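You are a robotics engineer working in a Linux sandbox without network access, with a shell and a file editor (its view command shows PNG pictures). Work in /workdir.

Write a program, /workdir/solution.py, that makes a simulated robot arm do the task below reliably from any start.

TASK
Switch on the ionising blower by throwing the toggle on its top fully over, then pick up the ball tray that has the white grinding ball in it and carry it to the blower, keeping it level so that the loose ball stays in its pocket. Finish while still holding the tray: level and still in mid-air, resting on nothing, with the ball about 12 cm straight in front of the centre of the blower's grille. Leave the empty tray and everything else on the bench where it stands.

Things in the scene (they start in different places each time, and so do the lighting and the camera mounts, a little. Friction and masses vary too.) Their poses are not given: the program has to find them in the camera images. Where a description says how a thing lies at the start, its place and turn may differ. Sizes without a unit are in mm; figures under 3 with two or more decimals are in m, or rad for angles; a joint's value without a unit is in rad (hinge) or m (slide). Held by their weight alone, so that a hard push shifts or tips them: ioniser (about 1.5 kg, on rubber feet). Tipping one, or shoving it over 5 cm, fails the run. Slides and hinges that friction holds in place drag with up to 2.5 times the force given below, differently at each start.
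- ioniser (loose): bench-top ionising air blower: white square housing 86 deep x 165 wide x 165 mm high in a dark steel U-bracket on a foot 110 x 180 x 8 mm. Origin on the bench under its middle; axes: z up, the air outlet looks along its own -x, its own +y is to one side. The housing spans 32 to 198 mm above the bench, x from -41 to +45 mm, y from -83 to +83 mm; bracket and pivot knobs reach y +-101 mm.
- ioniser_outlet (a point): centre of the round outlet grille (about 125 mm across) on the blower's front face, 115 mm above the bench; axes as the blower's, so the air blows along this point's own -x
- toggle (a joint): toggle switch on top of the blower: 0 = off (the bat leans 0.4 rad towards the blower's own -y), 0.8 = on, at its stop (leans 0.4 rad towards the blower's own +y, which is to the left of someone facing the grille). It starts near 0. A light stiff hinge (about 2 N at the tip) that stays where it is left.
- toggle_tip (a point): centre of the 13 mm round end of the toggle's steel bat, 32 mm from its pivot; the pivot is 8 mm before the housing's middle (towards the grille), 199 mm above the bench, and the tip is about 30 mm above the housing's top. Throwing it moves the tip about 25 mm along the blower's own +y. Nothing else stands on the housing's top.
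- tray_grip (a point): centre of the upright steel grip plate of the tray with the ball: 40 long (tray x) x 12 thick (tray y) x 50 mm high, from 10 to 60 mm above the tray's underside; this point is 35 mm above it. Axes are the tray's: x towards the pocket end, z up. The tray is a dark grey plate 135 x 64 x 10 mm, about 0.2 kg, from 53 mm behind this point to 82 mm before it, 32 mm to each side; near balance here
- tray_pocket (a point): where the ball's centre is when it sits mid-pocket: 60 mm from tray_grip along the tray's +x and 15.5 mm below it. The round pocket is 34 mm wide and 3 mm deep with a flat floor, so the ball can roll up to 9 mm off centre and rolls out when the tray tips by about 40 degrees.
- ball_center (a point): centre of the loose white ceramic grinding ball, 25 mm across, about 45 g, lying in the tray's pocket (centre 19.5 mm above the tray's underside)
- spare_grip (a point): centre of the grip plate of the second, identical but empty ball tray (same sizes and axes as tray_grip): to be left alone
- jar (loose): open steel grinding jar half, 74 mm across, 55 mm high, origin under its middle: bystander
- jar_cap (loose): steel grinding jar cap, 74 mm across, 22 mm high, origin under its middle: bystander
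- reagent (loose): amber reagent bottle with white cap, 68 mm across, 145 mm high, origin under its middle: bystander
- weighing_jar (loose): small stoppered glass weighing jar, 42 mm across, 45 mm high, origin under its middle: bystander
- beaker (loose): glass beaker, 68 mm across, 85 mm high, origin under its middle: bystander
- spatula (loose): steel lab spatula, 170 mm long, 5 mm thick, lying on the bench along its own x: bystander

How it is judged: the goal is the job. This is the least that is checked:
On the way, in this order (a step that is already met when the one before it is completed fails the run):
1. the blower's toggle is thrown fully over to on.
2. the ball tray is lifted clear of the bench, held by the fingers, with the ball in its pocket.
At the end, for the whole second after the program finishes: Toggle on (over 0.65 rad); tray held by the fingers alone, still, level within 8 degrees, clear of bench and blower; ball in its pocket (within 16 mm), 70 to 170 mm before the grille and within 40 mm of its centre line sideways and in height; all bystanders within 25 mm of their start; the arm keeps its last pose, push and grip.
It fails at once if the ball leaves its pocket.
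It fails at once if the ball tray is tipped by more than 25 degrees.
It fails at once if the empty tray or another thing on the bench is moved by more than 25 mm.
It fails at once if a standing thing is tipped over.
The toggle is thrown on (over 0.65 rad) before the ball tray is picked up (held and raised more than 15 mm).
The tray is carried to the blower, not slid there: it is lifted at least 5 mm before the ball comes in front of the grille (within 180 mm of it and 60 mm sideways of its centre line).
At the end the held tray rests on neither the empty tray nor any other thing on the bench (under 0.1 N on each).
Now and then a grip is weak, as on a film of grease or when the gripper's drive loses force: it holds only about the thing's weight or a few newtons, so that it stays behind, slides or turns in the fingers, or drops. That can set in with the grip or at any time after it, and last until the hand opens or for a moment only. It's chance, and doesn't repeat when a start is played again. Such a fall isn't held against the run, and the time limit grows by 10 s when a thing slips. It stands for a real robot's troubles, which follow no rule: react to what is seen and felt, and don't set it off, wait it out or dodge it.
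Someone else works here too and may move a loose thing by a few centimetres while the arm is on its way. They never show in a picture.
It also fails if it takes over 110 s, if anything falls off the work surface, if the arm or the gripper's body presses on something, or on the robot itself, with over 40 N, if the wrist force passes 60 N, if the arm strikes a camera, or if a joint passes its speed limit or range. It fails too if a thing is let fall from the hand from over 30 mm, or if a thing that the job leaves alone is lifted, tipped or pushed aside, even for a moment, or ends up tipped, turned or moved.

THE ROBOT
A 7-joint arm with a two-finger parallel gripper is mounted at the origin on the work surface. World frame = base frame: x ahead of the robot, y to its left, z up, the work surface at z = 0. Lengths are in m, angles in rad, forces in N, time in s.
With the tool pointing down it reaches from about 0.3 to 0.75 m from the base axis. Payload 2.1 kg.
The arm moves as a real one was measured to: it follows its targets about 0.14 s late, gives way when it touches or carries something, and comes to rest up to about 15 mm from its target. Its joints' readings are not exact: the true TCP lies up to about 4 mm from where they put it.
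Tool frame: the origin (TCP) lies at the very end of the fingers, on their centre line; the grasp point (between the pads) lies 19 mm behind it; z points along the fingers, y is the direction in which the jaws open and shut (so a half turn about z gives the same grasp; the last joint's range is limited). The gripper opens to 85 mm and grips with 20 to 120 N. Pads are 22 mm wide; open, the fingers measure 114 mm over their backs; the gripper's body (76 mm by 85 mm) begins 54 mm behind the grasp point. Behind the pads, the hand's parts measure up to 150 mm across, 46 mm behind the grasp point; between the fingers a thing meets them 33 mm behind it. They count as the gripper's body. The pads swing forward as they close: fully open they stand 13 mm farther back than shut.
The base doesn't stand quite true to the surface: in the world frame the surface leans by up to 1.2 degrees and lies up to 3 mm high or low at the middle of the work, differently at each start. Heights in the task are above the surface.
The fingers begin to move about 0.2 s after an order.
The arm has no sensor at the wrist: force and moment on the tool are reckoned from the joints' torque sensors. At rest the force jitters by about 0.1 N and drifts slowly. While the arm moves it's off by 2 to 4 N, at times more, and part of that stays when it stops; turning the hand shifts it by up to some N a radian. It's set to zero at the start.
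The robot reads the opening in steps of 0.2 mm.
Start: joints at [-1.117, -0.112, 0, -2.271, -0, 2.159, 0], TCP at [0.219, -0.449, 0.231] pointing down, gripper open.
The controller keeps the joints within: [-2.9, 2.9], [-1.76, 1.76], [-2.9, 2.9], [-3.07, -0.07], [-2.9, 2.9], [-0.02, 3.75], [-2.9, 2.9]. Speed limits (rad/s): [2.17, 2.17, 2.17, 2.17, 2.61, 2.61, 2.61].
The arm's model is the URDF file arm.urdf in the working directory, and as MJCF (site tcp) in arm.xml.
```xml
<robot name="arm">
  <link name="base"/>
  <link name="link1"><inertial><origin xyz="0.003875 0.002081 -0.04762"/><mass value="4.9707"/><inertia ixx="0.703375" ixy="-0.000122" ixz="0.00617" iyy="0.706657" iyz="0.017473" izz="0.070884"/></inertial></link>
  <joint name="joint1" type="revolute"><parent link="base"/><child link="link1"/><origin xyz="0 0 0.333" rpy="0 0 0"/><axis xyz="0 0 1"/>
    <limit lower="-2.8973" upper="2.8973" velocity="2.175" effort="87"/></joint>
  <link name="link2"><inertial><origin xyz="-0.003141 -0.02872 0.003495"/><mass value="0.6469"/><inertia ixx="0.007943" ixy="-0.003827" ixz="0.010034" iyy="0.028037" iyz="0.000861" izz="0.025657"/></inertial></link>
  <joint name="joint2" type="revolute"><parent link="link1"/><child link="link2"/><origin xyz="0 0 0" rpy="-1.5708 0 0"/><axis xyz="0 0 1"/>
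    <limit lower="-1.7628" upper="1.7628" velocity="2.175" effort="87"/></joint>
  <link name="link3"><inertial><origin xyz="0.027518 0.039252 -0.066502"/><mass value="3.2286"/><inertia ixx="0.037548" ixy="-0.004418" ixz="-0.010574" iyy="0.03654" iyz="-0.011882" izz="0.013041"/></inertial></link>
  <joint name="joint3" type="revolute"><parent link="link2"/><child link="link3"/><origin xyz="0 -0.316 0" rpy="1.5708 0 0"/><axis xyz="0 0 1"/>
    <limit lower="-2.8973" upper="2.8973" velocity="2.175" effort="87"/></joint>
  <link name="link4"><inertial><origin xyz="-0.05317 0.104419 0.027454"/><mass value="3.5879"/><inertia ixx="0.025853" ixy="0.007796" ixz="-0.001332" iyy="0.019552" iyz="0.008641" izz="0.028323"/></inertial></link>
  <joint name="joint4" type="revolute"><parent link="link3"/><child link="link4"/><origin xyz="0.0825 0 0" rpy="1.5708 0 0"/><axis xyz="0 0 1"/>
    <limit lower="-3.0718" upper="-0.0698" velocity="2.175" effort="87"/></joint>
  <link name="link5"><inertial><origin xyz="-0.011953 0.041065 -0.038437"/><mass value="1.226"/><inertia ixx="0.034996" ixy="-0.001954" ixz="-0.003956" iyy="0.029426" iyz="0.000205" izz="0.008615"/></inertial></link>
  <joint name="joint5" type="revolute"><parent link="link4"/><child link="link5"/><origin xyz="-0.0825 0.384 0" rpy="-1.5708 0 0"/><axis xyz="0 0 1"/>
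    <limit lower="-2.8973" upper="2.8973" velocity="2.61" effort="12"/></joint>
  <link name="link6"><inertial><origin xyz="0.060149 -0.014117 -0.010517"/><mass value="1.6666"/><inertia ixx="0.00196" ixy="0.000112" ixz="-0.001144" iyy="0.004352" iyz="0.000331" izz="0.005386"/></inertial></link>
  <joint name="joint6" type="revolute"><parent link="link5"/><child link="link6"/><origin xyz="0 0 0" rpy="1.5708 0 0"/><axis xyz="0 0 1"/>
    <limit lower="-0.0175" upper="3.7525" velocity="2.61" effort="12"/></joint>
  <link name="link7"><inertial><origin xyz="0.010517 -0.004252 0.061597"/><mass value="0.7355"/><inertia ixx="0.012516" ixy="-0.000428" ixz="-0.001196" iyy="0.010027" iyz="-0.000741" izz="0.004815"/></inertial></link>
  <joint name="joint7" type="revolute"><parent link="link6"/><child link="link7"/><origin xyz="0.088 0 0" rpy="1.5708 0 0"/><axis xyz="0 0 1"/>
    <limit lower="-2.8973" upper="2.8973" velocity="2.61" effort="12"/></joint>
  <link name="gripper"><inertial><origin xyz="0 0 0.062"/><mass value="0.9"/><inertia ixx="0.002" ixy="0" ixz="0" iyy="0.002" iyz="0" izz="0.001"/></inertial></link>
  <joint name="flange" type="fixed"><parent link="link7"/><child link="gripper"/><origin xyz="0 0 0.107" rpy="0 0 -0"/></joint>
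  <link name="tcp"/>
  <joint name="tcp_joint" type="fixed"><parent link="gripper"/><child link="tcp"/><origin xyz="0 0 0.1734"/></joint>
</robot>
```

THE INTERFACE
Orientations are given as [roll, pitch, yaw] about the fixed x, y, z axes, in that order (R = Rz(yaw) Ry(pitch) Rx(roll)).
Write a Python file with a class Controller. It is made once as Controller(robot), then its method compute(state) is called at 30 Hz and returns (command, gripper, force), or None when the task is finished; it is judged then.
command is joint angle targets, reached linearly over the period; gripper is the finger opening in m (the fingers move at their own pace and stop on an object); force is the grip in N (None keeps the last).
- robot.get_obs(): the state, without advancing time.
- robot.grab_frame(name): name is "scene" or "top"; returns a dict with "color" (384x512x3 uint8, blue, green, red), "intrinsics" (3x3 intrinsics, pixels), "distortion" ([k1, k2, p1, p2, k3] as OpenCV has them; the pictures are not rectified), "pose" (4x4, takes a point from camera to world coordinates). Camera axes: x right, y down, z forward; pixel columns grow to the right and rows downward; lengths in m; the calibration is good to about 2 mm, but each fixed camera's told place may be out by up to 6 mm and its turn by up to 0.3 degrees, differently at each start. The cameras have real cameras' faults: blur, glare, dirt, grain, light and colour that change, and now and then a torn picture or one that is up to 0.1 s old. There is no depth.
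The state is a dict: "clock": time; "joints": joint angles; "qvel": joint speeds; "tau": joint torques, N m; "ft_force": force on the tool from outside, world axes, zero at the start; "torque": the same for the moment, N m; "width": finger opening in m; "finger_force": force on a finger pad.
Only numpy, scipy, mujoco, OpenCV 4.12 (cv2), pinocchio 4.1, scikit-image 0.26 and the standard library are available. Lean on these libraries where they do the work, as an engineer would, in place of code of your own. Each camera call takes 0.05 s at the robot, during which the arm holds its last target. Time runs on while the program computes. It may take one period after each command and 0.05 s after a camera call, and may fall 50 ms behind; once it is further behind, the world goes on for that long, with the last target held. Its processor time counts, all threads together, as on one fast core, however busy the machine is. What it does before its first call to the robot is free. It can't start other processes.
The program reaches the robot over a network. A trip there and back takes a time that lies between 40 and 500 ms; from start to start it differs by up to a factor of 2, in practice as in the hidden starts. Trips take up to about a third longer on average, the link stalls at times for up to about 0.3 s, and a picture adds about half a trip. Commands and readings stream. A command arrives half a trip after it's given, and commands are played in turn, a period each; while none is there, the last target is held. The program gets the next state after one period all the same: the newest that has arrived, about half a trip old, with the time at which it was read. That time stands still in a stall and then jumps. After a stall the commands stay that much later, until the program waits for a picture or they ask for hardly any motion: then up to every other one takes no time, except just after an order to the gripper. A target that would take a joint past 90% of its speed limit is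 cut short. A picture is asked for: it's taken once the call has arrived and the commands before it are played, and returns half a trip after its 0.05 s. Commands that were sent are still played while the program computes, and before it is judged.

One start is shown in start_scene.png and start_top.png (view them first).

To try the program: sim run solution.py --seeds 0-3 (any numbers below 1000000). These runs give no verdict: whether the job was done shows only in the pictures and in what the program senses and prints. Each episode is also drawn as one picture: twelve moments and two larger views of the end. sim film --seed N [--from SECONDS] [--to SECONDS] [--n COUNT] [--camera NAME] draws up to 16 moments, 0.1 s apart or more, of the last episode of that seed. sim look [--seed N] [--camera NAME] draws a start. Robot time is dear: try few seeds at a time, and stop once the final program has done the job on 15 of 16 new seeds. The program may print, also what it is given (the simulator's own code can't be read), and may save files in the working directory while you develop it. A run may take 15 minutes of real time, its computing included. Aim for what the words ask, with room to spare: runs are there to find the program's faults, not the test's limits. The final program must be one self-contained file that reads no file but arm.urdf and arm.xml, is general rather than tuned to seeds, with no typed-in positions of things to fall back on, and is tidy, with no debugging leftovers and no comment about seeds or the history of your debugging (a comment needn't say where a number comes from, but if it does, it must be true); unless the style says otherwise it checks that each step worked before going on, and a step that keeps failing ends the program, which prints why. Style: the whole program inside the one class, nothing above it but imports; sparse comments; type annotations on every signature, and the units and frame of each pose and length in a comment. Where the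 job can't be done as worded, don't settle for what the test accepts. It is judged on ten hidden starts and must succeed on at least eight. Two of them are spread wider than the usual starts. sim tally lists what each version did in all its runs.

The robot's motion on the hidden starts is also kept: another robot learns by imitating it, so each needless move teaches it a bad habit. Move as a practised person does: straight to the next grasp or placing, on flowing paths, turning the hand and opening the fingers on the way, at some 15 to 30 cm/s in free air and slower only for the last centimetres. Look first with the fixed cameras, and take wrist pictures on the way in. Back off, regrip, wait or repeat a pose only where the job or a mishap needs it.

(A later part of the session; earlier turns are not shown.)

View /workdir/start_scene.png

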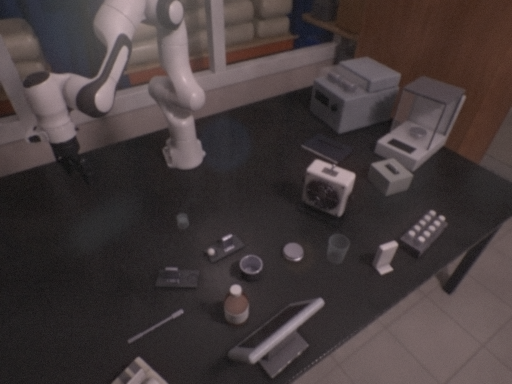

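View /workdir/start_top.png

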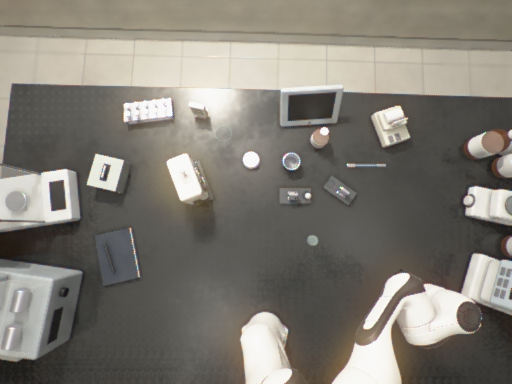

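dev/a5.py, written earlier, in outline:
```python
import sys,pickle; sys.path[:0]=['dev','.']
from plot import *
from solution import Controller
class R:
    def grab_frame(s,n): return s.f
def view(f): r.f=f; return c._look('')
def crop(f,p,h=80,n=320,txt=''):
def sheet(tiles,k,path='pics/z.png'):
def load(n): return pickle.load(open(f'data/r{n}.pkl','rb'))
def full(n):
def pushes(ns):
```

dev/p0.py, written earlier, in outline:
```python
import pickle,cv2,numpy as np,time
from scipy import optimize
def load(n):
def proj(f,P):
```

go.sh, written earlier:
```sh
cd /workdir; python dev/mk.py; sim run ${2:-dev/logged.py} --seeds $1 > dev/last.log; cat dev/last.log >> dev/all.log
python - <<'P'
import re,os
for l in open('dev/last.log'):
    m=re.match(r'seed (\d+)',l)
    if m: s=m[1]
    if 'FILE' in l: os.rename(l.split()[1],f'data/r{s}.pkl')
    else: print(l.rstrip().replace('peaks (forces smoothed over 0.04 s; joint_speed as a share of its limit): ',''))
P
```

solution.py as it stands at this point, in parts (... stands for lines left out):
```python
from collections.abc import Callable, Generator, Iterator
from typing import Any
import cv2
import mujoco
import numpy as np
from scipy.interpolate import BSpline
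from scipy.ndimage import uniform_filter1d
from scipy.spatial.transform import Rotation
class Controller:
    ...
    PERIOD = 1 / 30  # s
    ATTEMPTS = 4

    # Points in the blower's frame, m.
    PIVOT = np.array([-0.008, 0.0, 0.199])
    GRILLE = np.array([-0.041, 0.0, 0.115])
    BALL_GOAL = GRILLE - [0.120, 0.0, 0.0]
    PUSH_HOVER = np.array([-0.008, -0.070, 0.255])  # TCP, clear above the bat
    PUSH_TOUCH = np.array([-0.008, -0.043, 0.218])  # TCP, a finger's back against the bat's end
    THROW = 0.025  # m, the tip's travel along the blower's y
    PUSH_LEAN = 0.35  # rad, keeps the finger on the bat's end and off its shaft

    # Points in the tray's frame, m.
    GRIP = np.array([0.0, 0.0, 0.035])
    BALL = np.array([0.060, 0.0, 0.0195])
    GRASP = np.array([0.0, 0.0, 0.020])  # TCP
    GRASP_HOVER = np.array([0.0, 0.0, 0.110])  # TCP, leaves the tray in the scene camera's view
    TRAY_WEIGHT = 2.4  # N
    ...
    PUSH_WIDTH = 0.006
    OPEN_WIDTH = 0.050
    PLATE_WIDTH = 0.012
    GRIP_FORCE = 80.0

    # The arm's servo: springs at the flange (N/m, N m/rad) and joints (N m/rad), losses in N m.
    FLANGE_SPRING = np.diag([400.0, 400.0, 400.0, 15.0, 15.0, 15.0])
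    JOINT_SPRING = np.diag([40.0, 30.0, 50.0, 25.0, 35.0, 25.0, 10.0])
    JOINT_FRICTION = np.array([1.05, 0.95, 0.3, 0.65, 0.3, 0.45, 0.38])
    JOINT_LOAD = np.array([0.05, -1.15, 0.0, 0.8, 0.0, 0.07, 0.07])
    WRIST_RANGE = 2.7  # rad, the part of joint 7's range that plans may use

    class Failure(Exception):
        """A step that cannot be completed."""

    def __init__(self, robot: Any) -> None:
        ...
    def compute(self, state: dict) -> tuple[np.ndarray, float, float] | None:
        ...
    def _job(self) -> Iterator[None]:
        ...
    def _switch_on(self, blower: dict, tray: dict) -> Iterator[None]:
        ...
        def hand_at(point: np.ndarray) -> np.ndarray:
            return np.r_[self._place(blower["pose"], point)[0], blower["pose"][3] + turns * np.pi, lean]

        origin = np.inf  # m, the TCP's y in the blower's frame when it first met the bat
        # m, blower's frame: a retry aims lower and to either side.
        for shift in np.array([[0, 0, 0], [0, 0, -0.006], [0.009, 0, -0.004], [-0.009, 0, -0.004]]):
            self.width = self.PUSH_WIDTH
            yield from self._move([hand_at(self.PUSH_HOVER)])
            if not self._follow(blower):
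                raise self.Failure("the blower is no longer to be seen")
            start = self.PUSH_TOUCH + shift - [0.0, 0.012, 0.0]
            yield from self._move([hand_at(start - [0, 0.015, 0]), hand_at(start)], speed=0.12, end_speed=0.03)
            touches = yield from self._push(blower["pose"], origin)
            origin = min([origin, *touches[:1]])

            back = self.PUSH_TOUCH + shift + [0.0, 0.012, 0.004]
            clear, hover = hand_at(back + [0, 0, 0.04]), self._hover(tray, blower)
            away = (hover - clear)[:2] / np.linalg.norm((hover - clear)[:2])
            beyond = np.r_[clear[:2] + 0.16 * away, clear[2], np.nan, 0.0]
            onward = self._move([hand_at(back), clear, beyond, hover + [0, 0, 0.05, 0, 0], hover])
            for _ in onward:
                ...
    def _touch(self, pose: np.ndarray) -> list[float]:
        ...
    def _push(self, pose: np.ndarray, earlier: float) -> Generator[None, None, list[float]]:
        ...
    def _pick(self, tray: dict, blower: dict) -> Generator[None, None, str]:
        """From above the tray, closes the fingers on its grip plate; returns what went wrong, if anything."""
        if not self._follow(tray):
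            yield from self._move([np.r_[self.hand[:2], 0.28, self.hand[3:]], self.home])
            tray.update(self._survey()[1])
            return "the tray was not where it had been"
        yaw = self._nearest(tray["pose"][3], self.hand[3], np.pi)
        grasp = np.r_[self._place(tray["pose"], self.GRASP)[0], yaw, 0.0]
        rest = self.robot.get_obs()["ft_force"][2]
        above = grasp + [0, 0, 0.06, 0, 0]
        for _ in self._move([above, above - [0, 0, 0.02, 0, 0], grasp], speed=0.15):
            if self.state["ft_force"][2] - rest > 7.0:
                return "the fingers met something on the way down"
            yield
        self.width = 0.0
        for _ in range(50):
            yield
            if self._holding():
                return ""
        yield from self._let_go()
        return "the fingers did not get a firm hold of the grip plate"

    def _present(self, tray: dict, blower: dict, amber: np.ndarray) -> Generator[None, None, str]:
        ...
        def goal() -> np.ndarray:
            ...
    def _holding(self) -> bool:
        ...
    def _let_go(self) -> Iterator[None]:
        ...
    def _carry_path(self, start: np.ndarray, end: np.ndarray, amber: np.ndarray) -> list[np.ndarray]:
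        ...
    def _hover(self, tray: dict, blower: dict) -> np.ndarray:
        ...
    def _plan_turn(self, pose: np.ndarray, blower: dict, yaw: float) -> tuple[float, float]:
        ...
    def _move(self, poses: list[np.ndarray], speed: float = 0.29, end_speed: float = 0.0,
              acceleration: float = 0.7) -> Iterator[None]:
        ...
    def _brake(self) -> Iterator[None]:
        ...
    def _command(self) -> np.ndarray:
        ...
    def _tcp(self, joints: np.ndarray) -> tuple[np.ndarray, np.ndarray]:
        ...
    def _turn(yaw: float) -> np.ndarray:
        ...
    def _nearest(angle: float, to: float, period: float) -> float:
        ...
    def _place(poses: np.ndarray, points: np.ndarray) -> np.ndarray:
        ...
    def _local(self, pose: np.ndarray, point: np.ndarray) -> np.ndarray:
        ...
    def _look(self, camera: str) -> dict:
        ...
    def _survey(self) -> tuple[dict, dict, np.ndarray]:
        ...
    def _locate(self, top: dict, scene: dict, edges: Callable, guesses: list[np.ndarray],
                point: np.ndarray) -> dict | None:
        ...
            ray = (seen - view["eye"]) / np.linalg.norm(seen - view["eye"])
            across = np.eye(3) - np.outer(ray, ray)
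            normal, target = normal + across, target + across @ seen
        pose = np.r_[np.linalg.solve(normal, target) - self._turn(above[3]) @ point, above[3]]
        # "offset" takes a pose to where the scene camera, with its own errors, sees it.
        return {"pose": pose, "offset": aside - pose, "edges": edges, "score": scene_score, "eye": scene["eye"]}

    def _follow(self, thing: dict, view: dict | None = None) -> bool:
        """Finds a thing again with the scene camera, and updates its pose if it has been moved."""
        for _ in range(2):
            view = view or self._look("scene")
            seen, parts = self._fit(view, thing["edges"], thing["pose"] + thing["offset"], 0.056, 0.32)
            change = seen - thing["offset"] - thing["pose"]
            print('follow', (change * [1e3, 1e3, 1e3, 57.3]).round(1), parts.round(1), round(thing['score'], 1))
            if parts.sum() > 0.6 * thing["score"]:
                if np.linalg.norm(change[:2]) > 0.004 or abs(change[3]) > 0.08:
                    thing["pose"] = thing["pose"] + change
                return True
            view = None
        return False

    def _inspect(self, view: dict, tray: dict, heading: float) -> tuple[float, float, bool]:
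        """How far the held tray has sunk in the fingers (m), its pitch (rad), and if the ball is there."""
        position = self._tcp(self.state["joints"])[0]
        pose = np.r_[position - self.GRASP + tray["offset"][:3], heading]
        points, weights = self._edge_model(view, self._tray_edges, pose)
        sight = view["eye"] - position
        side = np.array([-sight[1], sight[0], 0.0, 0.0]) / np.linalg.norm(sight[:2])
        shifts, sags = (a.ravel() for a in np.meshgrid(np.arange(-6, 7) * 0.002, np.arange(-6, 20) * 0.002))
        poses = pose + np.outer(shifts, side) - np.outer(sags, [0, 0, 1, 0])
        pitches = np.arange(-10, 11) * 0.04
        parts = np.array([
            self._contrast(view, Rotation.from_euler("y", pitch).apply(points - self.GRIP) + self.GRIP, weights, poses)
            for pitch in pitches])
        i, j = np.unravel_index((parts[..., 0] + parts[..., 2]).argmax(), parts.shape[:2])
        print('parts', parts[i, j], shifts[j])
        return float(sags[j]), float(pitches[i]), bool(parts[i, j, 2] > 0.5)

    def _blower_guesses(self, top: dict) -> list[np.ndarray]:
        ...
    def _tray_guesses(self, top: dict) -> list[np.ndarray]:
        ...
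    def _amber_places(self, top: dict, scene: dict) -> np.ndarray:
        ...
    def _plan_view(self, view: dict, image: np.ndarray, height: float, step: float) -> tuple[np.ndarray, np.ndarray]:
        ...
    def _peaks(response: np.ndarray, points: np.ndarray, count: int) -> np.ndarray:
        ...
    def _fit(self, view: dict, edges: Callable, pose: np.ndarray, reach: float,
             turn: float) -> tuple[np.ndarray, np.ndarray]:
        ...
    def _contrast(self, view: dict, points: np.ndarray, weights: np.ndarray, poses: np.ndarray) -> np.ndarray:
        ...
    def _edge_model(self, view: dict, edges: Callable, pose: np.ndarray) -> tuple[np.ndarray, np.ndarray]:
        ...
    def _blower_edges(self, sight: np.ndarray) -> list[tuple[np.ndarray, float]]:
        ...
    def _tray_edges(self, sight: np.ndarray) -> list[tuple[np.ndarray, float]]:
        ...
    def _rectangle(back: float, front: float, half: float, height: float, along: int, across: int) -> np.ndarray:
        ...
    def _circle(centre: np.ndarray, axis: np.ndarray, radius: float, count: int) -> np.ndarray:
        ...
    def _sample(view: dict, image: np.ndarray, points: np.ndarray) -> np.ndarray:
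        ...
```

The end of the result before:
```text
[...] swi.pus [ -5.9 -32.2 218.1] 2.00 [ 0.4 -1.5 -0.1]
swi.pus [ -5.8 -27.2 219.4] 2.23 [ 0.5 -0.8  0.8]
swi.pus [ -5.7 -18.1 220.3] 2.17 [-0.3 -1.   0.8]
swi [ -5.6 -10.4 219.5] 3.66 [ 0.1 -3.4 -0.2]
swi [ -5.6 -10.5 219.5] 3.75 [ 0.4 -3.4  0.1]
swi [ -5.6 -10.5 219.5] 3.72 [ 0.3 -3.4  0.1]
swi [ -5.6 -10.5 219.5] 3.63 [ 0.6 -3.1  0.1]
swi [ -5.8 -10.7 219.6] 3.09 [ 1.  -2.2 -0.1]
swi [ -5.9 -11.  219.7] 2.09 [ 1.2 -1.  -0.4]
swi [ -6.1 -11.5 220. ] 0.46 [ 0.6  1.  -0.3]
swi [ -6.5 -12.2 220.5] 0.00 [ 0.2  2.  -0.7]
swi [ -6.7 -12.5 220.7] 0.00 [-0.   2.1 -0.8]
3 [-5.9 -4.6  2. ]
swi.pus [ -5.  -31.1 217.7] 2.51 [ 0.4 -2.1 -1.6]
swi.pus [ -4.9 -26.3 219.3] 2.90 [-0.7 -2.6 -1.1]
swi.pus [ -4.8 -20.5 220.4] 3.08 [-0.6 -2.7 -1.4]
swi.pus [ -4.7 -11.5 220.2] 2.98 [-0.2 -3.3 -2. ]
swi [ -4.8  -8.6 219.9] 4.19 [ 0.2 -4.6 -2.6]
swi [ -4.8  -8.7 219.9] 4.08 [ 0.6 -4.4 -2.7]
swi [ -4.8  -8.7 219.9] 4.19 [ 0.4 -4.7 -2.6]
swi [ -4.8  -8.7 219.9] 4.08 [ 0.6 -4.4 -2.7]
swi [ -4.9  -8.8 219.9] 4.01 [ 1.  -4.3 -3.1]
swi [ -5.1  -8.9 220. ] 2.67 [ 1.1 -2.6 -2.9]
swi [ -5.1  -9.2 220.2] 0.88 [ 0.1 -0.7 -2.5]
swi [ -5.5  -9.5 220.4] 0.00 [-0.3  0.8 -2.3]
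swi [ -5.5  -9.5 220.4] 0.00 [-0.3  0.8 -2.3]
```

```bash
cd /workdir; python -c "
import cv2,numpy as np
a=cv2.imread('pics/part_1_1.png'); b=cv2.imread('pics/part_2_1.png')
r=lambda im,x,y:cv2.resize(im[y:y+100,x:x+100],None,fx=7,fy=7,interpolation=cv2.INTER_CUBIC)
cv2.imwrite('pics/z.png',np.vstack([np.hstack([r(a,110,190),r(a,710,190)]),np.hstack([r(b,330,90),r(b,930,90)])]))"
```

View /workdir/pics/z.png

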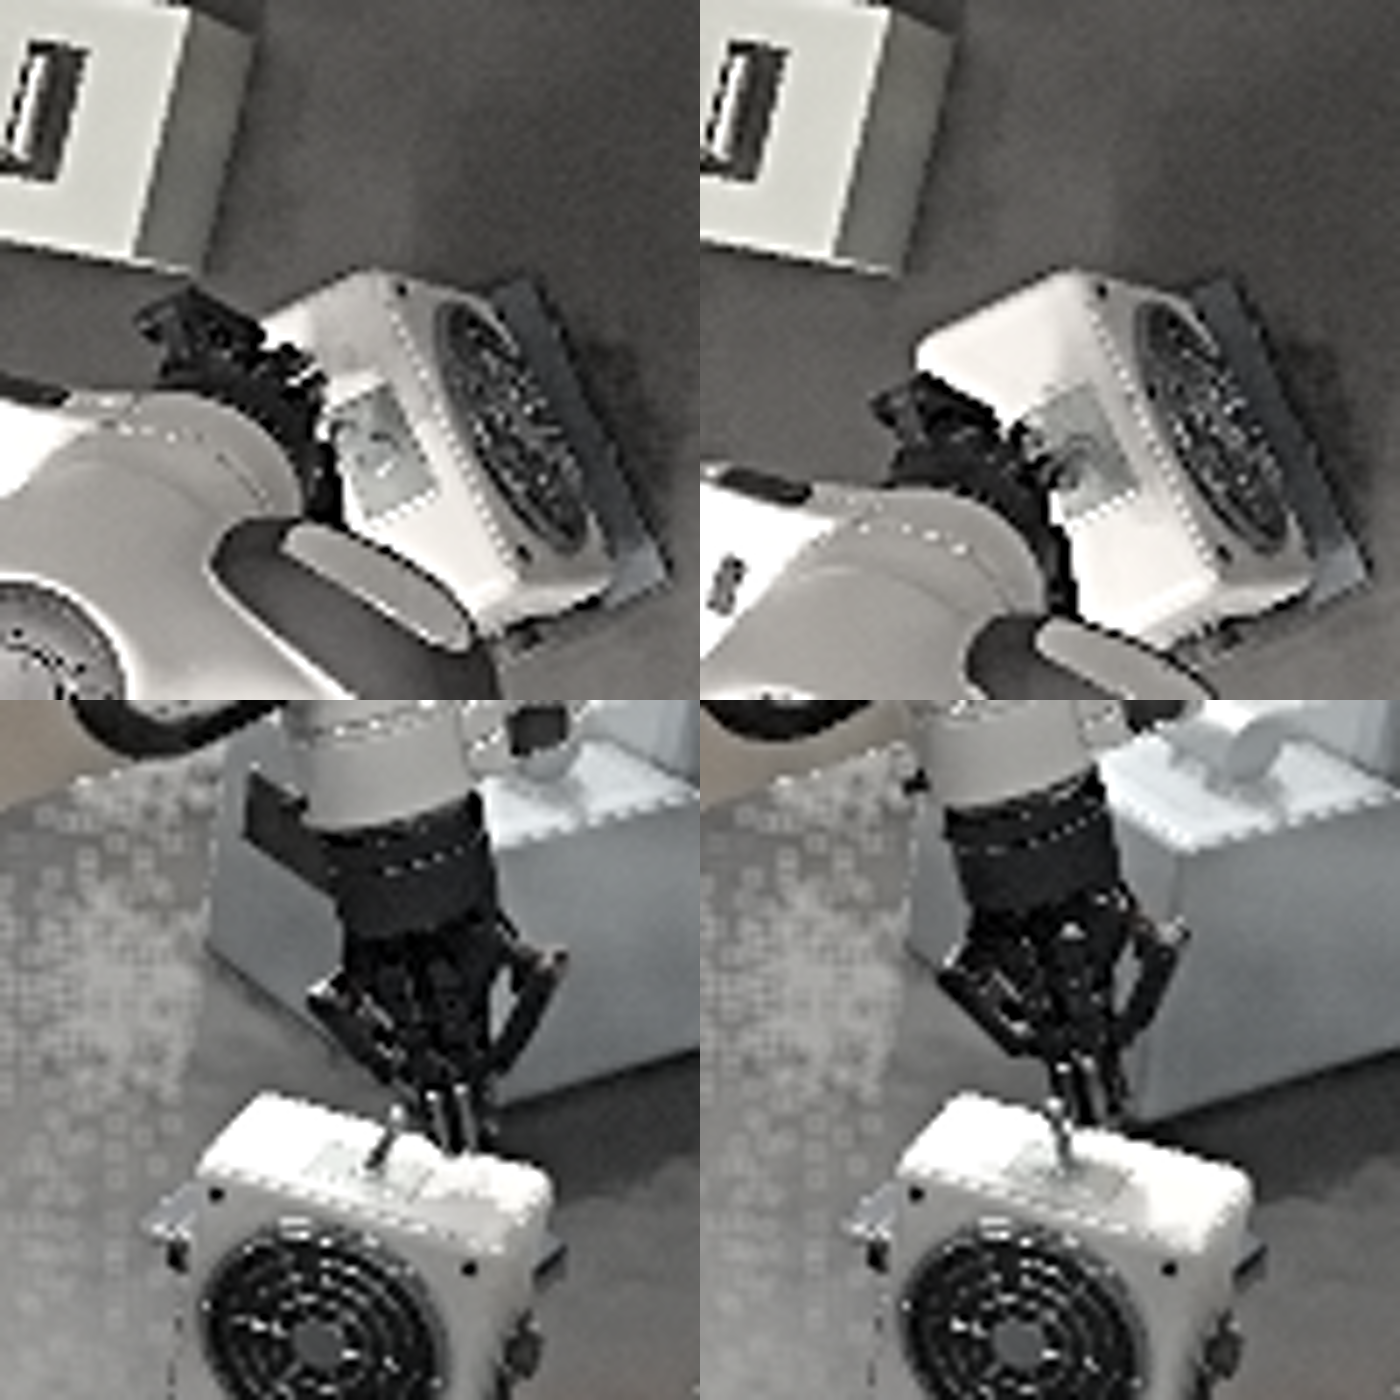

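```bash
cd /workdir; cat > dev/a6.py <<'E'
import sys; sys.path[:0]=['dev','.']
from a5 import *
import p0
np.set_printoptions(precision=2)
class R2:
    def grab_frame(s,n): return s.F[n][0]
r2=R2(); c2=Controller(r2)
u,v=np.meshgrid(np.arange(-70,71)*.001,np.arange(-100,101)*.001); A={'top':[],'scene':[]}
for n in range(30):
    r2.F=p0.load(n); b=c2._survey()[0]
    for nm in A:
        vw=c2._look(nm); pose=b['pose']+b['offset'] if nm=='scene' else c2._fit(vw,c2._blower_edges,b['pose']*[1,1,0,1],.012,.08)[0]
        P=c2._place(pose,np.c_[u.ravel(),v.ravel(),0*u.ravel()+.199]).reshape(*u.shape,3)
        im=c2._sample(vw,vw['color'].astype(np.float32).mean(2),P); A[nm].append(im/np.percentile(im,90))
T=[]
for nm in A:
    a=np.mean(A[nm],0); print(nm,a[85:115].mean(0)[40:90:2]); print(a[40:70].mean(0)[20:40:2],a[40:70].mean(0)[106:126:2])
    im=cv2.cvtColor(cv2.resize(np.uint8(np.clip((a-.6)*600,0,255)),None,fx=4,fy=4),8)
    cv2.rectangle(im,(29*4+2,17*4+2),(115*4+2,183*4+2),(0,0,255)); cv2.line(im,(62*4+2,0),(62*4+2,804),(0,0,255)); cv2.line(im,(0,402),(564,402),(0,0,255)); T.append(im)
sheet(T,2)
# friction
import glob
from scipy.ndimage import gaussian_filter1d as gf
Kx=np.diag([400,400,400,15,15,15]);Dx=np.diag([37,37,37,2,2,2]);Kq=np.diag([40,30,50,25,35,25,10]);Dq=np.diag([4,6,5,5,3,2,1])
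rows=[]
for f in ['data/r%d.pkl'%i for i in range(4)]+glob.glob('data/e2_*'):
    D=pickle.load(open(f,'rb')); L=D[0]; cuts=sorted(set([p[2] for p in D[1]]+[len(L)]))
    g=lambda n:np.array([l[n] for l in L]); q,qd,cmd,t,ff=g('joints'),g('qvel'),g('cmd'),g('clock'),g('finger_force')
    for a,b in zip(cuts[:-1],cuts[1:]):
        if b-a<60: continue
        ts=np.arange(b-a)/30; ts+=np.median((t[a:b]-ts)[3:]); 
        for w in range(a+20,b-15,15):
            I=[i for i in range(w,w+15) if ff[i]==0 and t[i+1 if i+1<b else i]>t[i-1]]
            if len(I)<10 or abs(qd[I]).max()<.03: continue
            Ks=[];Z=[]
            for i in I:
                fk(q[i]); mujoco.mj_comPos(m,d); J=np.zeros((6,7)); mujoco.mj_jacBody(m,d,J[:3],J[3:],m.nbody-1)
                d.qvel[:]=qd[i]; mujoco.mj_forward(m,d); j=min(i+1,b-1); d.qacc[:]=(qd[j]-qd[i-1])/(t[j]-t[i-1]); o=np.zeros(7); mujoco.mj_rne(m,d,1,o); o+=m.dof_armature*d.qacc
                d.qvel[:]=0; mujoco.mj_forward(m,d)
                Ks.append(J.T@Kx@J+Kq); Z.append((J.T@Dx@J+Dq)@qd[i]+o-d.qfrc_bias)
            best=None
            for dl in np.arange(.1,1.1,.01):
                e=np.array([np.interp(t[I]-dl,ts,cmd[a:b,k]) for k in range(7)]).T-q[I]
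                res=np.einsum('nij,nj->ni',Ks,e)-Z
                cost=(((res-c.JOINT_LOAD-c.JOINT_FRICTION*np.sign(qd[I]))*(abs(qd[I])>.01))[:,[0,1,3]]**2).mean()
                if best is None or cost<best[0]: best=(cost,dl,res)
            if best[0]<.15: rows+=list(np.c_[qd[I],best[2]])
rows=np.array(rows); print(len(rows))
for k in range(7):
    print(k+1,[(int(s.sum()),round(float(np.median(rows[s,7+k])),2)) if s.any() else None for lo,hi in((-9,-.15),(-.15,-.05),(-.05,-.008),(.008,.05),(.05,.15),(.15,9)) for s in [(rows[:,k]>lo)&(rows[:,k]<hi)]])
E
python dev/a6.py
```

View /workdir/pics/z.png

```text
top [0.99 0.99 0.98 0.97 0.97 0.96 0.95 0.93 0.91 0.89 0.87 0.84 0.82 0.81 0.82 0.84 0.87 0.89 0.91 0.91 0.93 0.95 0.97 0.98 0.98]
[0.58 0.63 0.69 0.76 0.84 0.92 0.97 0.99 1.   1.  ] [0.99 0.96 0.89 0.76 0.61 0.51 0.47 0.46 0.46 0.46]
scene [0.96 0.95 0.93 0.9  0.86 0.81 0.75 0.7  0.66 0.63 0.61 0.59 0.58 0.57 0.56 0.57 0.58 0.59 0.62 0.66 0.7  0.75 0.79 0.83 0.85]
[0.66 0.71 0.76 0.81 0.86 0.9  0.94 0.97 0.99 1.  ] [0.76 0.66 0.56 0.46 0.37 0.3  0.26 0.24 0.22 0.21]
798
1 [(148, -0.99), (36, -1.13), (97, -1.1), (64, 1.01), (110, 1.15), (312, 1.02)]
2 [(34, -2.5), (94, -2.58), (52, -2.64), (72, -0.07), (109, -0.02), (308, 0.06)]
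3 [(131, -0.76), (167, -0.53), (141, -0.58), (107, 0.57), (123, 0.22), (25, 0.16)]
4 [(38, -0.31), (206, 0.02), (70, -0.1), (64, 1.39), (54, 1.57), (267, 1.56)]
5 [(130, -0.94), (73, -0.98), (145, -1.04), (64, 1.1), (94, 1.08), (39, 1.09)]
6 [(62, -0.52), (18, -0.46), (14, -0.47), (121, 0.53), (301, 0.49), (155, 0.57)]
7 [(236, -0.19), (161, -0.22), (7, -0.2), (163, 0.44), (51, 0.44), (68, 0.44)]
```

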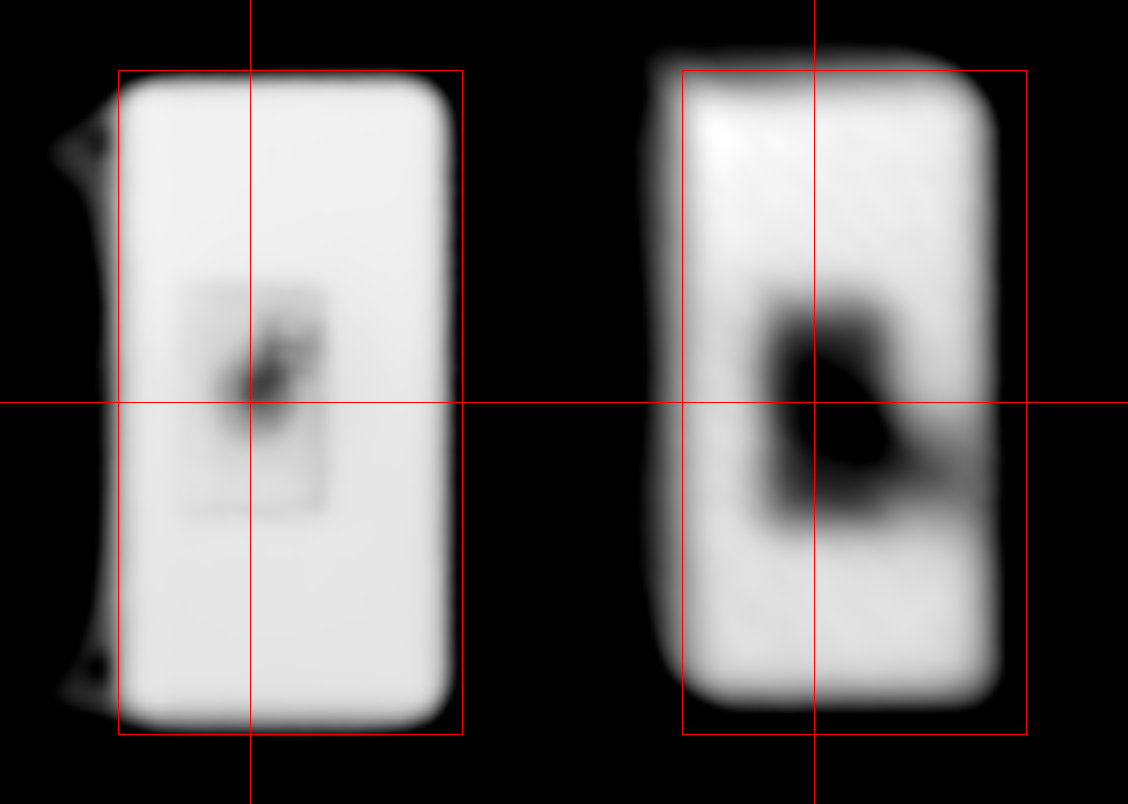

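```bash
cd /workdir; python - <<'E'
s=open('solution.py').read()
s=s.replace("[1.05, 0.95, 0.3, 0.65, 0.3, 0.45, 0.38]","[1.05, 1.15, 0.45, 0.72, 1.0, 0.48, 0.32]").replace("[0.05, -1.15, 0.0, 0.8, 0.0, 0.07, 0.07]","[0.0, -1.25, 0.0, 0.75, 0.03, 0.03, 0.12]")
a=s.index("    def _follow("); b=s.index("    def _inspect(")
s=s[:a]+'''    def _follow(self, thing: dict, view: dict) -> bool:
        """Finds a thing again in a scene picture, and updates its pose if it has been moved."""
        expected = thing["pose"] + thing["offset"]
        stayed = self._fit(view, thing["edges"], expected, 0.0, 0.0)[1].sum()
        seen, parts = self._fit(view, thing["edges"], expected, 0.056, 0.32)
        print('follow', ((seen - expected) * [1e3, 1e3, 1e3, 57.3]).round(1), parts.round(1), round(stayed, 1), round(thing['score'], 1))
        if parts.sum() < 0.6 * thing["score"]:
            return False
        if stayed < 0.85 * parts.sum():
            thing["pose"] = seen - thing["offset"]
        return True

'''+s[b:]
s=s.replace("if not self._follow(blower):",'if not any(self._follow(blower, self._look("scene")) for _ in range(3)):')
s=s.replace("if not self._follow(tray):",'if not any(self._follow(tray, self._look("scene")) for _ in range(2)):')
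s=s.replace("back = self.PUSH_TOUCH + shift + [0.0, 0.012, 0.004]","back = np.r_[start[0], self._local(blower[\"pose\"], self.hand[:3])[1] - 0.028, start[2] + 0.003]")
s=s.replace("PUSH_TOUCH = np.array([-0.008, -0.043, 0.218])","PUSH_TOUCH = np.array([-0.008, -0.041, 0.218])")
open('solution.py','w').write(s)
E
bash dev/go.sh 4-13;python -c "
import sys; sys.path.insert(0,'dev')
from a5 import *
pushes(range(4,14)); ends(range(4,14))
a=[cv2.imread('pics/'+x+'.png') for x in 'pz']; cv2.imwrite('pics/z.png',np.vstack(a))"
```

View /workdir/pics/z.png

```text
seed 4: ran (20.14 s, 0.37 s of it while the program computed)
  {'wrist_N': 5.13, 'joint_speed': 0.39}
  printed:
    follow [-0.7 -0.   0.  -0.6] [4.7 1.8] 6.5 7.1
    toggle -0.04328884159053534 0.02390021062375909 0.02430043812760005
    follow [-2.  -0.7  0.  -0.6] [3.4 2.2 0.6] 6.2 6.0
    follow [-0.7  0.7  0.  -0.6] [5.2 1.7] 6.9 7.1
    parts [ 1.19010858 -0.03307211  1.41261749] -0.01
    inspect -0.01 -0.08 True [-0.00106137 -0.00036123  0.00030453]
    Done: the toggle is on and the ball is held before the grille.
seed 5: ran (18.17 s, 0.34 s of it while the program computed)
  {'wrist_N': 5.38, 'joint_speed': 0.39}
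  printed:
    follow [-0.7  0.7  0.  -0.6] [5.7 1.6] 7.3 7.2
    toggle -0.042670481593995516 0.024517957686697702 0.025091441706650452
    follow [ 0. -0.  0.  0.] [2.9 1.8 1.1] 5.8 6.0
    follow [ 0.   0.7  0.  -0.6] [5.7 1.5] 7.2 7.2
    parts [2.24817858 0.01668238 1.2429946 ] 0.006
    inspect -0.008 0.0 True [-0.00028844 -0.00069574 -0.00125585]
    Done: the toggle is on and the ball is held before the grille.
seed 6: ran (19.48 s, 0.2 s of it while the program computed)
  {'wrist_N': 9.02, 'joint_speed': 0.34}
  printed:
    follow [ 0.7 -0.   0.   0.6] [5.1 1.8] 6.9 7.4
    toggle -0.04589712973202634 0.025426467858207836 0.025970476433068115
    follow [ 0.7 -0.   0.   0.6] [2.1 1.7 1.3] 5.1 5.3
    follow [ 0.7 -0.   0.   0.6] [5.5 1.7] 7.2 7.4
    parts [2.80253196 0.35019703 1.65717654] -0.006
    inspect -0.006 -0.08 True [-0.00025359 -0.0001822  -0.00040483]
    Done: the toggle is on and the ball is held before the grille.
seed 7: ran (18.15 s, 0.36 s of it while the program computed)
  {'wrist_N': 6.02, 'joint_speed': 0.29}
  printed:
    follow [ 0.7 -0.   0.   0.6] [4.4 1.1] 5.5 5.9
    toggle -0.04038287416976311 0.02565258865117704 0.02624946836293618
    follow [ 0.  -0.   0.   0.6] [2.1 1.2 1.8] 5.1 5.4
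    follow [-0.7  0.7  0.  -0.6] [4.8 1. ] 5.8 5.9
    parts [1.46375152 0.19671958 1.82984022] 0.008
    inspect 0.002 -0.16 True [ 0.00056593 -0.00013351 -0.00063196]
    Done: the toggle is on and the ball is held before the grille.
seed 8: ran (17.41 s, 0.37 s of it while the program computed)
  {'wrist_N': 4.97, 'joint_speed': 0.39}
  printed:
    follow [ 1.3 -2.   0.   0. ] [5.7 2.2] 7.8 7.5
    toggle -0.034983281608940736 0.023277187224471217 0.02370929050908145
    follow [-0.7 -0.7  0.   0.6] [3.9 2.2 2.3] 8.4 7.7
    follow [-0.  -0.   0.  -1.1] [4. 2.] 6.0 7.5
    parts [3.2455308  0.86357514 1.98713421] -0.004
    inspect 0.002 -0.04 True [-0.00029311  0.0002509  -0.00030679]
    Done: the toggle is on and the ball is held before the grille.
seed 9: ran (18.88 s, 0.32 s of it while the program computed)
  {'wrist_N': 8.24, 'joint_speed': 0.49}
  printed:
    follow [-0.7  0.7  0.   0. ] [6.1 1.8] 8.0 7.8
    toggle -0.032827398022159074 0.02892337126977078 0.029219392987447523
    follow [ 0. -0.  0.  0.] [3.7 2.1 2. ] 7.8 7.8
    follow [-0.7  2.7  0.  -2.3] [5.3 1.7] 7.0 7.8
    parts [2.94844586 0.04887346 1.55645766] 0.006
    inspect -0.008 0.0 True [-5.56669266e-05 -6.56603009e-04 -6.50672156e-04]
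    Done: the toggle is on and the ball is held before the grille.
seed 10: ran (19.69 s, 0.28 s of it while the program computed)
  {'wrist_N': 4.59, 'joint_speed': 0.39}
  printed:
    follow [ 0. -0.  0.  0.] [5.8 1.6] 7.4 7.4
    toggle -0.03892182705525383 0.02234394451669859 0.02308465967567733
    follow [ 1.3 -0.7  0.   0. ] [0.7 2.1 0.9] 3.7 4.3
    follow [-0.7 -0.   0.   0. ] [6.  1.6] 7.6 7.4
    parts [1.85717909 0.06727858 1.00168393] -0.012
    inspect -0.006 0.2 True [-0.00039197 -0.00144564 -0.00106863]
    Done: the toggle is on and the ball is held before the grille.
seed 11: ran (18.82 s, 0.33 s of it while the program computed)
  {'wrist_N': 5.42, 'joint_speed': 0.39}
  printed:
    follow [ 1.3 -0.7  0.   1.1] [4.1 1.5] 5.6 7.0
    toggle -0.04665236717950146 0.02661387866783921 0.027487803019044205
    follow [ 0.  -0.7  0.  -1.1] [2.6 1.9 1.6] 6.2 6.5
    follow [1.3 0.7 0.  0.6] [4.4 1.5] 5.9 7.0
    parts [2.37083101 0.46311184 1.69463221] 0.0
    inspect -0.006 -0.04 True [ 0.00013311 -0.00071552  0.00025147]
    Done: the toggle is on and the ball is held before the grille.
seed 12: ran (18.8 s, 0.35 s of it while the program computed)
  {'wrist_N': 5.29, 'joint_speed': 0.34}
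  printed:
    follow [-0. -0.  0.  0.] [5.7 2.5] 8.1 8.3
    toggle -0.03437833887881037 0.024979476222759055 0.02580372647647497
    follow [ 0.  -0.   0.  -0.6] [4.  2.  2.2] 8.1 9.6
    follow [-0.  -0.7  0.   0. ] [5.7 1.9] 7.6 8.3
    parts [2.59526322 0.84420163 1.91077106] 0.012
    inspect 0.0 0.0 True [ 5.83227262e-04  3.17263922e-04 -1.09929826e-05]
    Done: the toggle is on and the ball is held before the grille.
seed 13: ran (20.48 s, 0.36 s of it while the program computed)
  {'wrist_N': 5.68, 'joint_speed': 0.32}; upsets: ['ioniser was moved 32 mm at 4.9 s']
  printed:
    follow [-16.7 -28.    0.   -1.1] [5.9 1.9] 2.8 8.1
    toggle -0.036925260727497654 0.024391357264724196 0.025070822903570773
    follow [ 0.7 -0.   0.   0. ] [4.  1.9 2.1] 8.0 8.2
    follow [-0.  -0.   0.   0.6] [6.3 1.8] 8.1 8.1
    parts [2.23769742 0.10619802 1.88131089] 0.0
    inspect -0.004 0.0 True [-5.45449876e-04 -9.00076155e-06  8.69299678e-04]
    Done: the toggle is on and the ball is held before the grille.
seed 4 drawn, picture: /workdir/pics/film_48_4.png
seed 5 drawn, picture: /workdir/pics/film_48_5.png
seed 6 drawn, picture: /workdir/pics/film_48_6.png
seed 7 drawn, picture: /workdir/pics/film_48_7.png
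seed 8 drawn, picture: /workdir/pics/film_48_8.png
seed 9 drawn, picture: /workdir/pics/film_48_9.png
seed 10 drawn, picture: /workdir/pics/film_48_10.png
seed 11 drawn, picture: /workdir/pics/film_48_11.png
seed 12 drawn, picture: /workdir/pics/film_48_12.png
seed 13 drawn, picture: /workdir/pics/film_48_13.png
10 run
```

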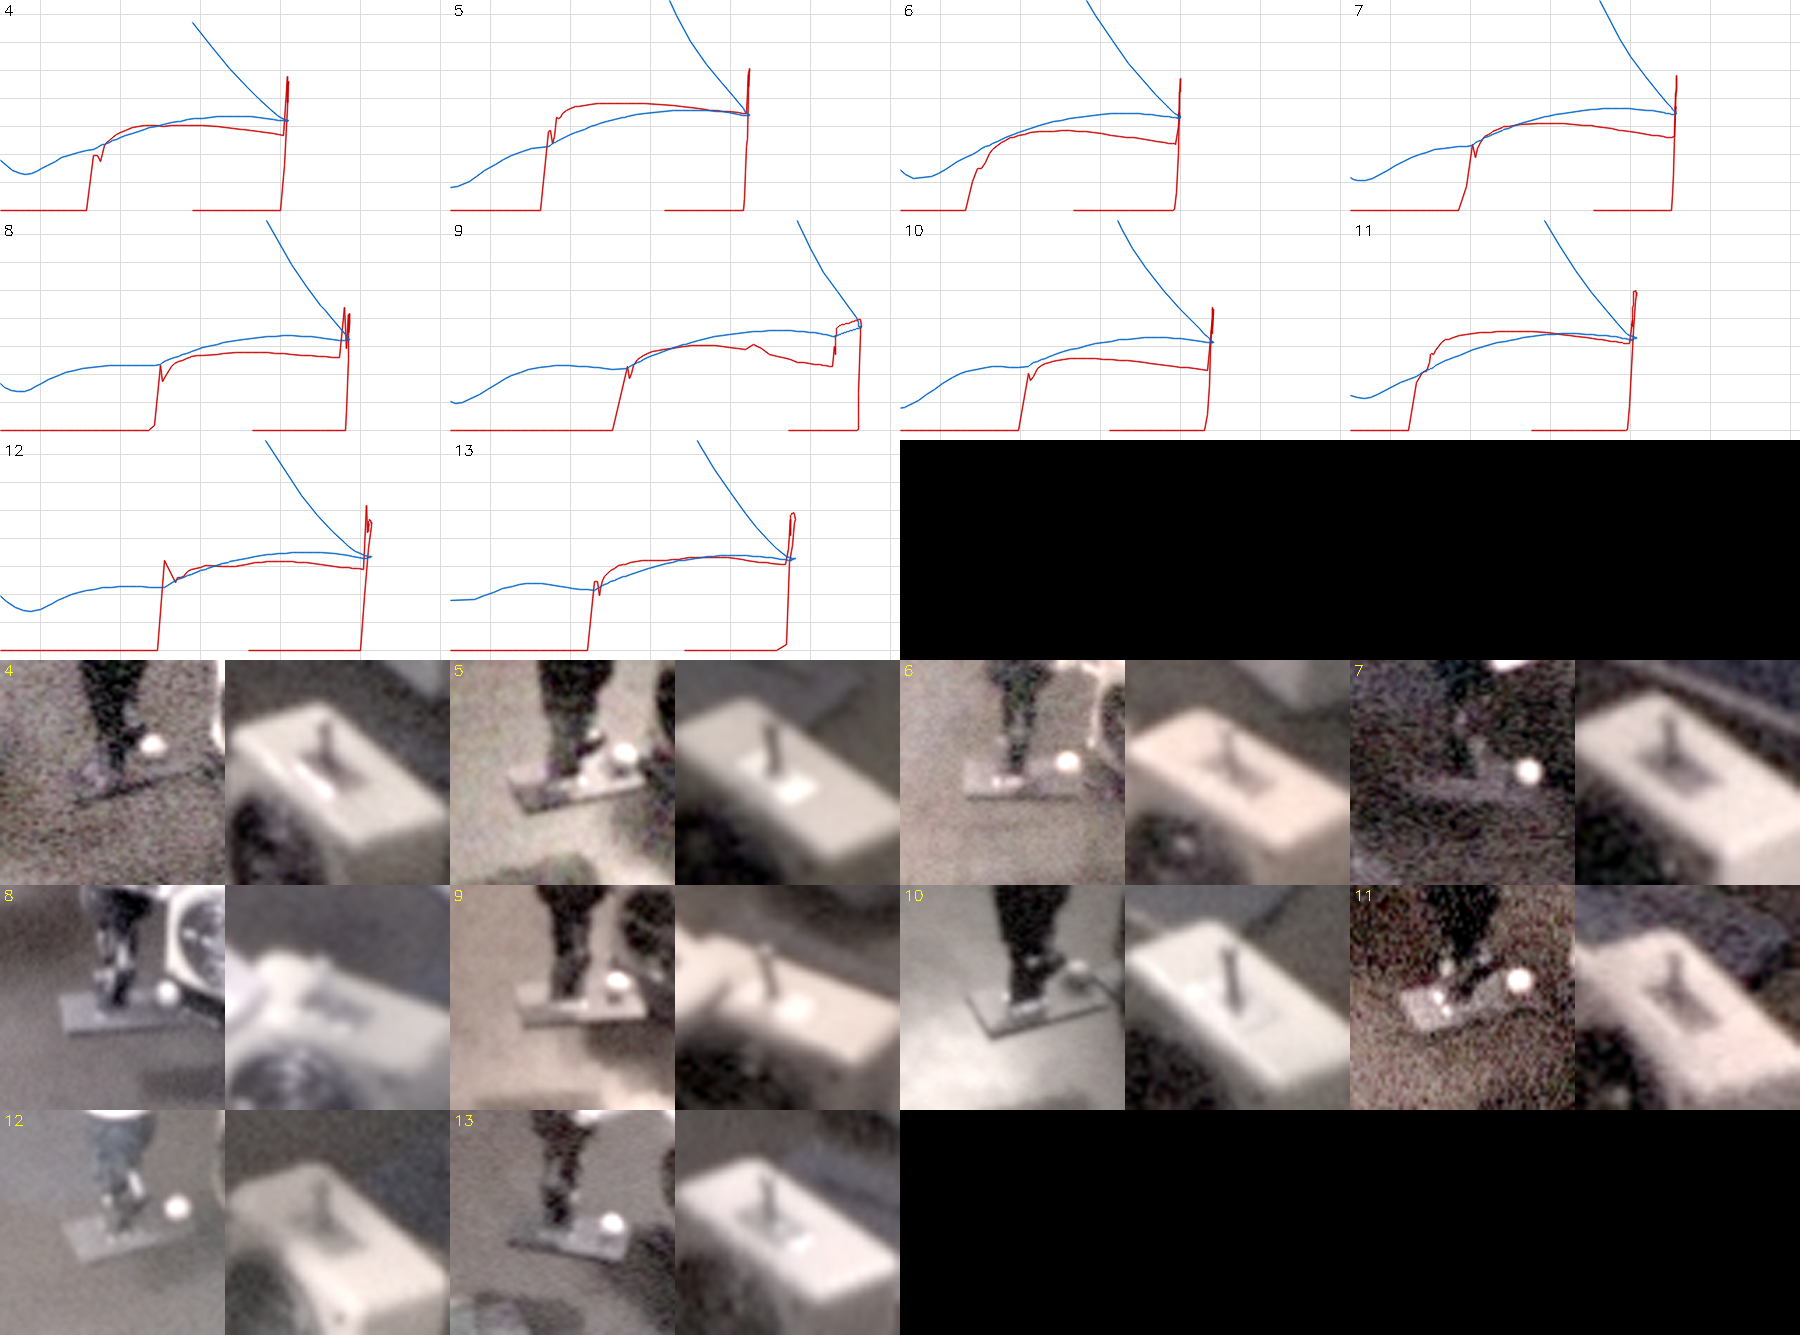

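```bash
cd /workdir; cat > dev/a7.py <<'E'
import sys,time; sys.path[:0]=['dev','.']
from a5 import *
from scipy.spatial.transform import Rotation
from scipy.ndimage import maximum_filter
np.set_printoptions(precision=2)
def held_edges(sight):
    plate=c._rectangle(-0.053,0.082,0.032,0.010,24,10)
    rel=plate[:,:3]-[0,0,.02]; flat=sight[:2]/np.linalg.norm(sight[:2])
    hidden=(abs(rel[:,0]*flat[1]-rel[:,1]*flat[0])<0.025)&(rel[:,:2]@flat<0)|(np.linalg.norm(np.cross(plate[:,:3]-c.BALL,sight),axis=1)<0.02)
    near=plate[:,3:]@sight>0
    wall=plate[near]*[1,1,0,0,0,0]+[0,0,0,0,0,1]
    return [(plate[~hidden&near],1.5),(plate[~hidden&~near],1.),(wall,1.),(c._circle(c.BALL,sight,0.0125,12),0.7)]
T=[]
for n in map(int,sys.argv[1:]):
    L,pics,th,fin=load(n); ph,nm,i,f,st=pics[-1]; vw=view(f); pos=fk(st['joints'])
    ig=[k for k,l in enumerate(L) if l['w']==0][0]; heading=fin[1][3]+L[-1]['p'][3]-L[ig]['p'][3]
    pose=np.r_[pos-c.GRASP+th[1]['offset'][:3],heading]
    pts,W=c._edge_model(vw,held_edges,pose); sight=vw['eye']-pos; side=np.array([-sight[1],sight[0],0,0])/np.linalg.norm(sight[:2])
    sh,sg=np.meshgrid(np.arange(-10,11)*.002,np.arange(-9,22)*.002); poses=pose+np.outer(sh,side)-np.outer(sg,[0,0,1,0])
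    P=np.arange(-12,13)*.035
    parts=np.array([c._contrast(vw,Rotation.from_euler('y',p).apply(pts-c.GRIP)+c.GRIP,W,poses) for p in P]).reshape(len(P),*sh.shape,-1)
    ball=maximum_filter(parts[...,3],(1,7,9))
    S=parts[...,0]+parts[...,1]+np.maximum(parts[...,2],0)+ball
    S[:,:,:3]=-9;S[:,:,-3:]=-9
    k=np.unravel_index(S.argmax(),S.shape); prof=S.max((1,2))
    print(n,'pitch %5.1f sag %3.0f shift %3.0f'%(P[k[0]]*57.3,sg[k[1:]]*1e3,sh[k[1:]]*1e3),parts[k][:3],'%.1f'%ball[k],'gain over level %.2f'%(prof.max()-prof[abs(P)<.08].max()),'if 10deg',[round(prof.max()-prof[abs(P-a)<.08].max(),2) for a in(-.175,.175)])
E
python dev/a7.py 0 1 2 3 4 5 6 7 8 9 10 11 12 13 | sed 's/np.float64//g'
```

```text
0 pitch   0.0 sag  -4 shift  10 [1.52 0.53 0.75] 1.8 gain over level 0.00 if 10deg [(0.72), (0.17)]
1 pitch   2.0 sag  -2 shift  -2 [2.54 1.71 0.86] 1.6 gain over level 0.00 if 10deg [(1.43), (0.82)]
2 pitch   0.0 sag  -2 shift   6 [ 2.18  1.55 -0.95] 2.2 gain over level 0.00 if 10deg [(0.51), (0.53)]
3 pitch  -4.0 sag   4 shift   8 [ 2.64  1.23 -1.03] 2.3 gain over level 0.00 if 10deg [(0.09), (0.58)]
4 pitch  -4.0 sag  -8 shift  -4 [0.94 0.25 0.58] 1.5 gain over level 0.00 if 10deg [(0.18), (1.02)]
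5 pitch   2.0 sag  -4 shift   2 [1.79 1.59 0.92] 1.4 gain over level 0.00 if 10deg [(1.72), (0.61)]
6 pitch  -2.0 sag  -4 shift  -6 [2.17 1.55 0.59] 1.8 gain over level 0.00 if 10deg [(0.36), (1.04)]
7 pitch  -8.0 sag   0 shift  -4 [ 1.98  0.75 -0.52] 1.9 gain over level 0.12 if 10deg [(0.0), (0.85)]
8 pitch  -2.0 sag   6 shift  -8 [2.72 1.79 0.42] 2.1 gain over level 0.00 if 10deg [(0.59), (0.94)]
9 pitch   2.0 sag  -6 shift  10 [ 2.58  1.8  -0.41] 1.8 gain over level 0.00 if 10deg [(1.33), (0.26)]
10 pitch   2.0 sag -10 shift  12 [2.7  1.44 1.92] 0.6 gain over level 0.00 if 10deg [(1.84), (1.05)]
11 pitch  -2.0 sag  -6 shift  -4 [ 2.02  1.63 -0.37] 1.8 gain over level 0.00 if 10deg [(0.28), (0.97)]
12 pitch   2.0 sag   2 shift   8 [ 2.5   1.42 -0.58] 2.1 gain over level 0.00 if 10deg [(0.59), (0.37)]
13 pitch   2.0 sag   0 shift  -6 [2.84 0.31 0.21] 1.9 gain over level 0.00 if 10deg [(1.06), (0.15)]
```

```bash
cd /workdir; python -c "
import sys; sys.path.insert(0,'dev')
from a5 import *
for f,t in (('data/r3.pkl',3.9),('data/e1_0.415.pkl',4.2),('data/r13.pkl',4.9)):
    D=pickle.load(open(f,'rb')); L=D[0]; B=D[2]['blower'] if isinstance(D[2],dict) else D[2][0]['pose']
    T=np.array([l['clock'] for l in L]); X=np.array([fk(l['joints']) for l in L]); x=np.array([np.interp(t,T,X[:,k]) for k in range(3)])
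    print(f,c._local(B,x)*1e3,np.linalg.norm(x-B[:3]),np.linalg.norm(x-c._place(B,np.array([-.008,-.012,.228]))))
for n in range(4,14):
    L,pics,th,fin=load(n); I=[i for i,l in enumerate(L) if l['finger_force']>0][0]; G=[i for i,l in enumerate(L) if l['finger_force']>20][0]
    print(n,c._local(fin[0],fk(L[I]['joints']))*1e3,'pre-close',c._local(fin[1],fk(L[G-5]['joints']))*1e3,'after',c._local(fin[1],fk(L[G+6]['joints']))*1e3,'q7',[round(L[k]['joints'][6],1) for k in (I,G,-1)], 'zmax',round(max(l['p'][2] for l in L[G:]),3),L[G+9]['width'])
"
```

```text
data/r3.pkl [-153.6   21.2  254.7] 0.2982043242919106 0.1516743525045731
data/e1_0.415.pkl [-131.7   63.4  255.9] 0.2946987996121349 0.14747340747395069
data/r13.pkl [-78.6 -39.7 256. ] 0.2707724252634171 0.08088647566015494
4 [ -6.1 -43.3 217.6] pre-close [-1.8  1.3 17.5] after [-2.5  1.9 18.1] q7 [np.float64(-0.4), np.float64(-0.5), np.float64(2.1)] zmax 0.13 0.011118000000000001
5 [ -6.6 -42.7 218. ] pre-close [-2.3 -0.6 17.5] after [-3.3 -1.1 18. ] q7 [np.float64(-0.9), np.float64(0.7), np.float64(2.1)] zmax 0.13 0.011118000000000001
6 [ -6.2 -45.9 217. ] pre-close [ 0.2 -2.6 17.9] after [ 0.5 -4.1 18.8] q7 [np.float64(-0.7), np.float64(-1.3), np.float64(-0.6)] zmax 0.13 0.011118000000000001
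7 [ -6.6 -40.4 217.9] pre-close [ 2.1 -1.7 17.7] after [ 3.1 -2.1 18.4] q7 [np.float64(-0.9), np.float64(-0.5), np.float64(-0.6)] zmax 0.13 0.011118000000000001
8 [ -7.2 -35.7 218. ] pre-close [ 1.8 -1.7 18. ] after [ 3.  -1.6 18.6] q7 [np.float64(-1.0), np.float64(-0.3), np.float64(-0.7)] zmax 0.13 0.011118000000000001
9 [ -7.3 -32.8 217.7] pre-close [ 1.4  0.3 17.3] after [ 2.8  1.9 18.4] q7 [np.float64(-1.1), np.float64(1.0), np.float64(-0.7)] zmax 0.13 0.011118000000000001
10 [ -6.3 -38.9 218. ] pre-close [-2.4  1.2 17.8] after [-3.2  1.7 18.3] q7 [np.float64(-0.8), np.float64(-0.2), np.float64(2.0)] zmax 0.13 0.011118000000000001
11 [ -5.7 -46.7 216.7] pre-close [-2.6  0.5 17.8] after [-3.6  0.2 18.3] q7 [np.float64(-0.6), np.float64(0.1), np.float64(2.1)] zmax 0.13 0.011118000000000001
12 [ -6.1 -34.4 217.9] pre-close [-1.7 -0.6 17.7] after [-3.  -0.6 18.4] q7 [np.float64(-0.6), np.float64(0.5), np.float64(1.9)] zmax 0.13 0.011118000000000001
13 [ -6.9 -36.9 217.4] pre-close [ 0.3 -0.7 18.5] after [ 1.8 -2.3 19.8] q7 [np.float64(-0.6), np.float64(-0.9), np.float64(-0.4)] zmax 0.13 0.011118000000000001
```

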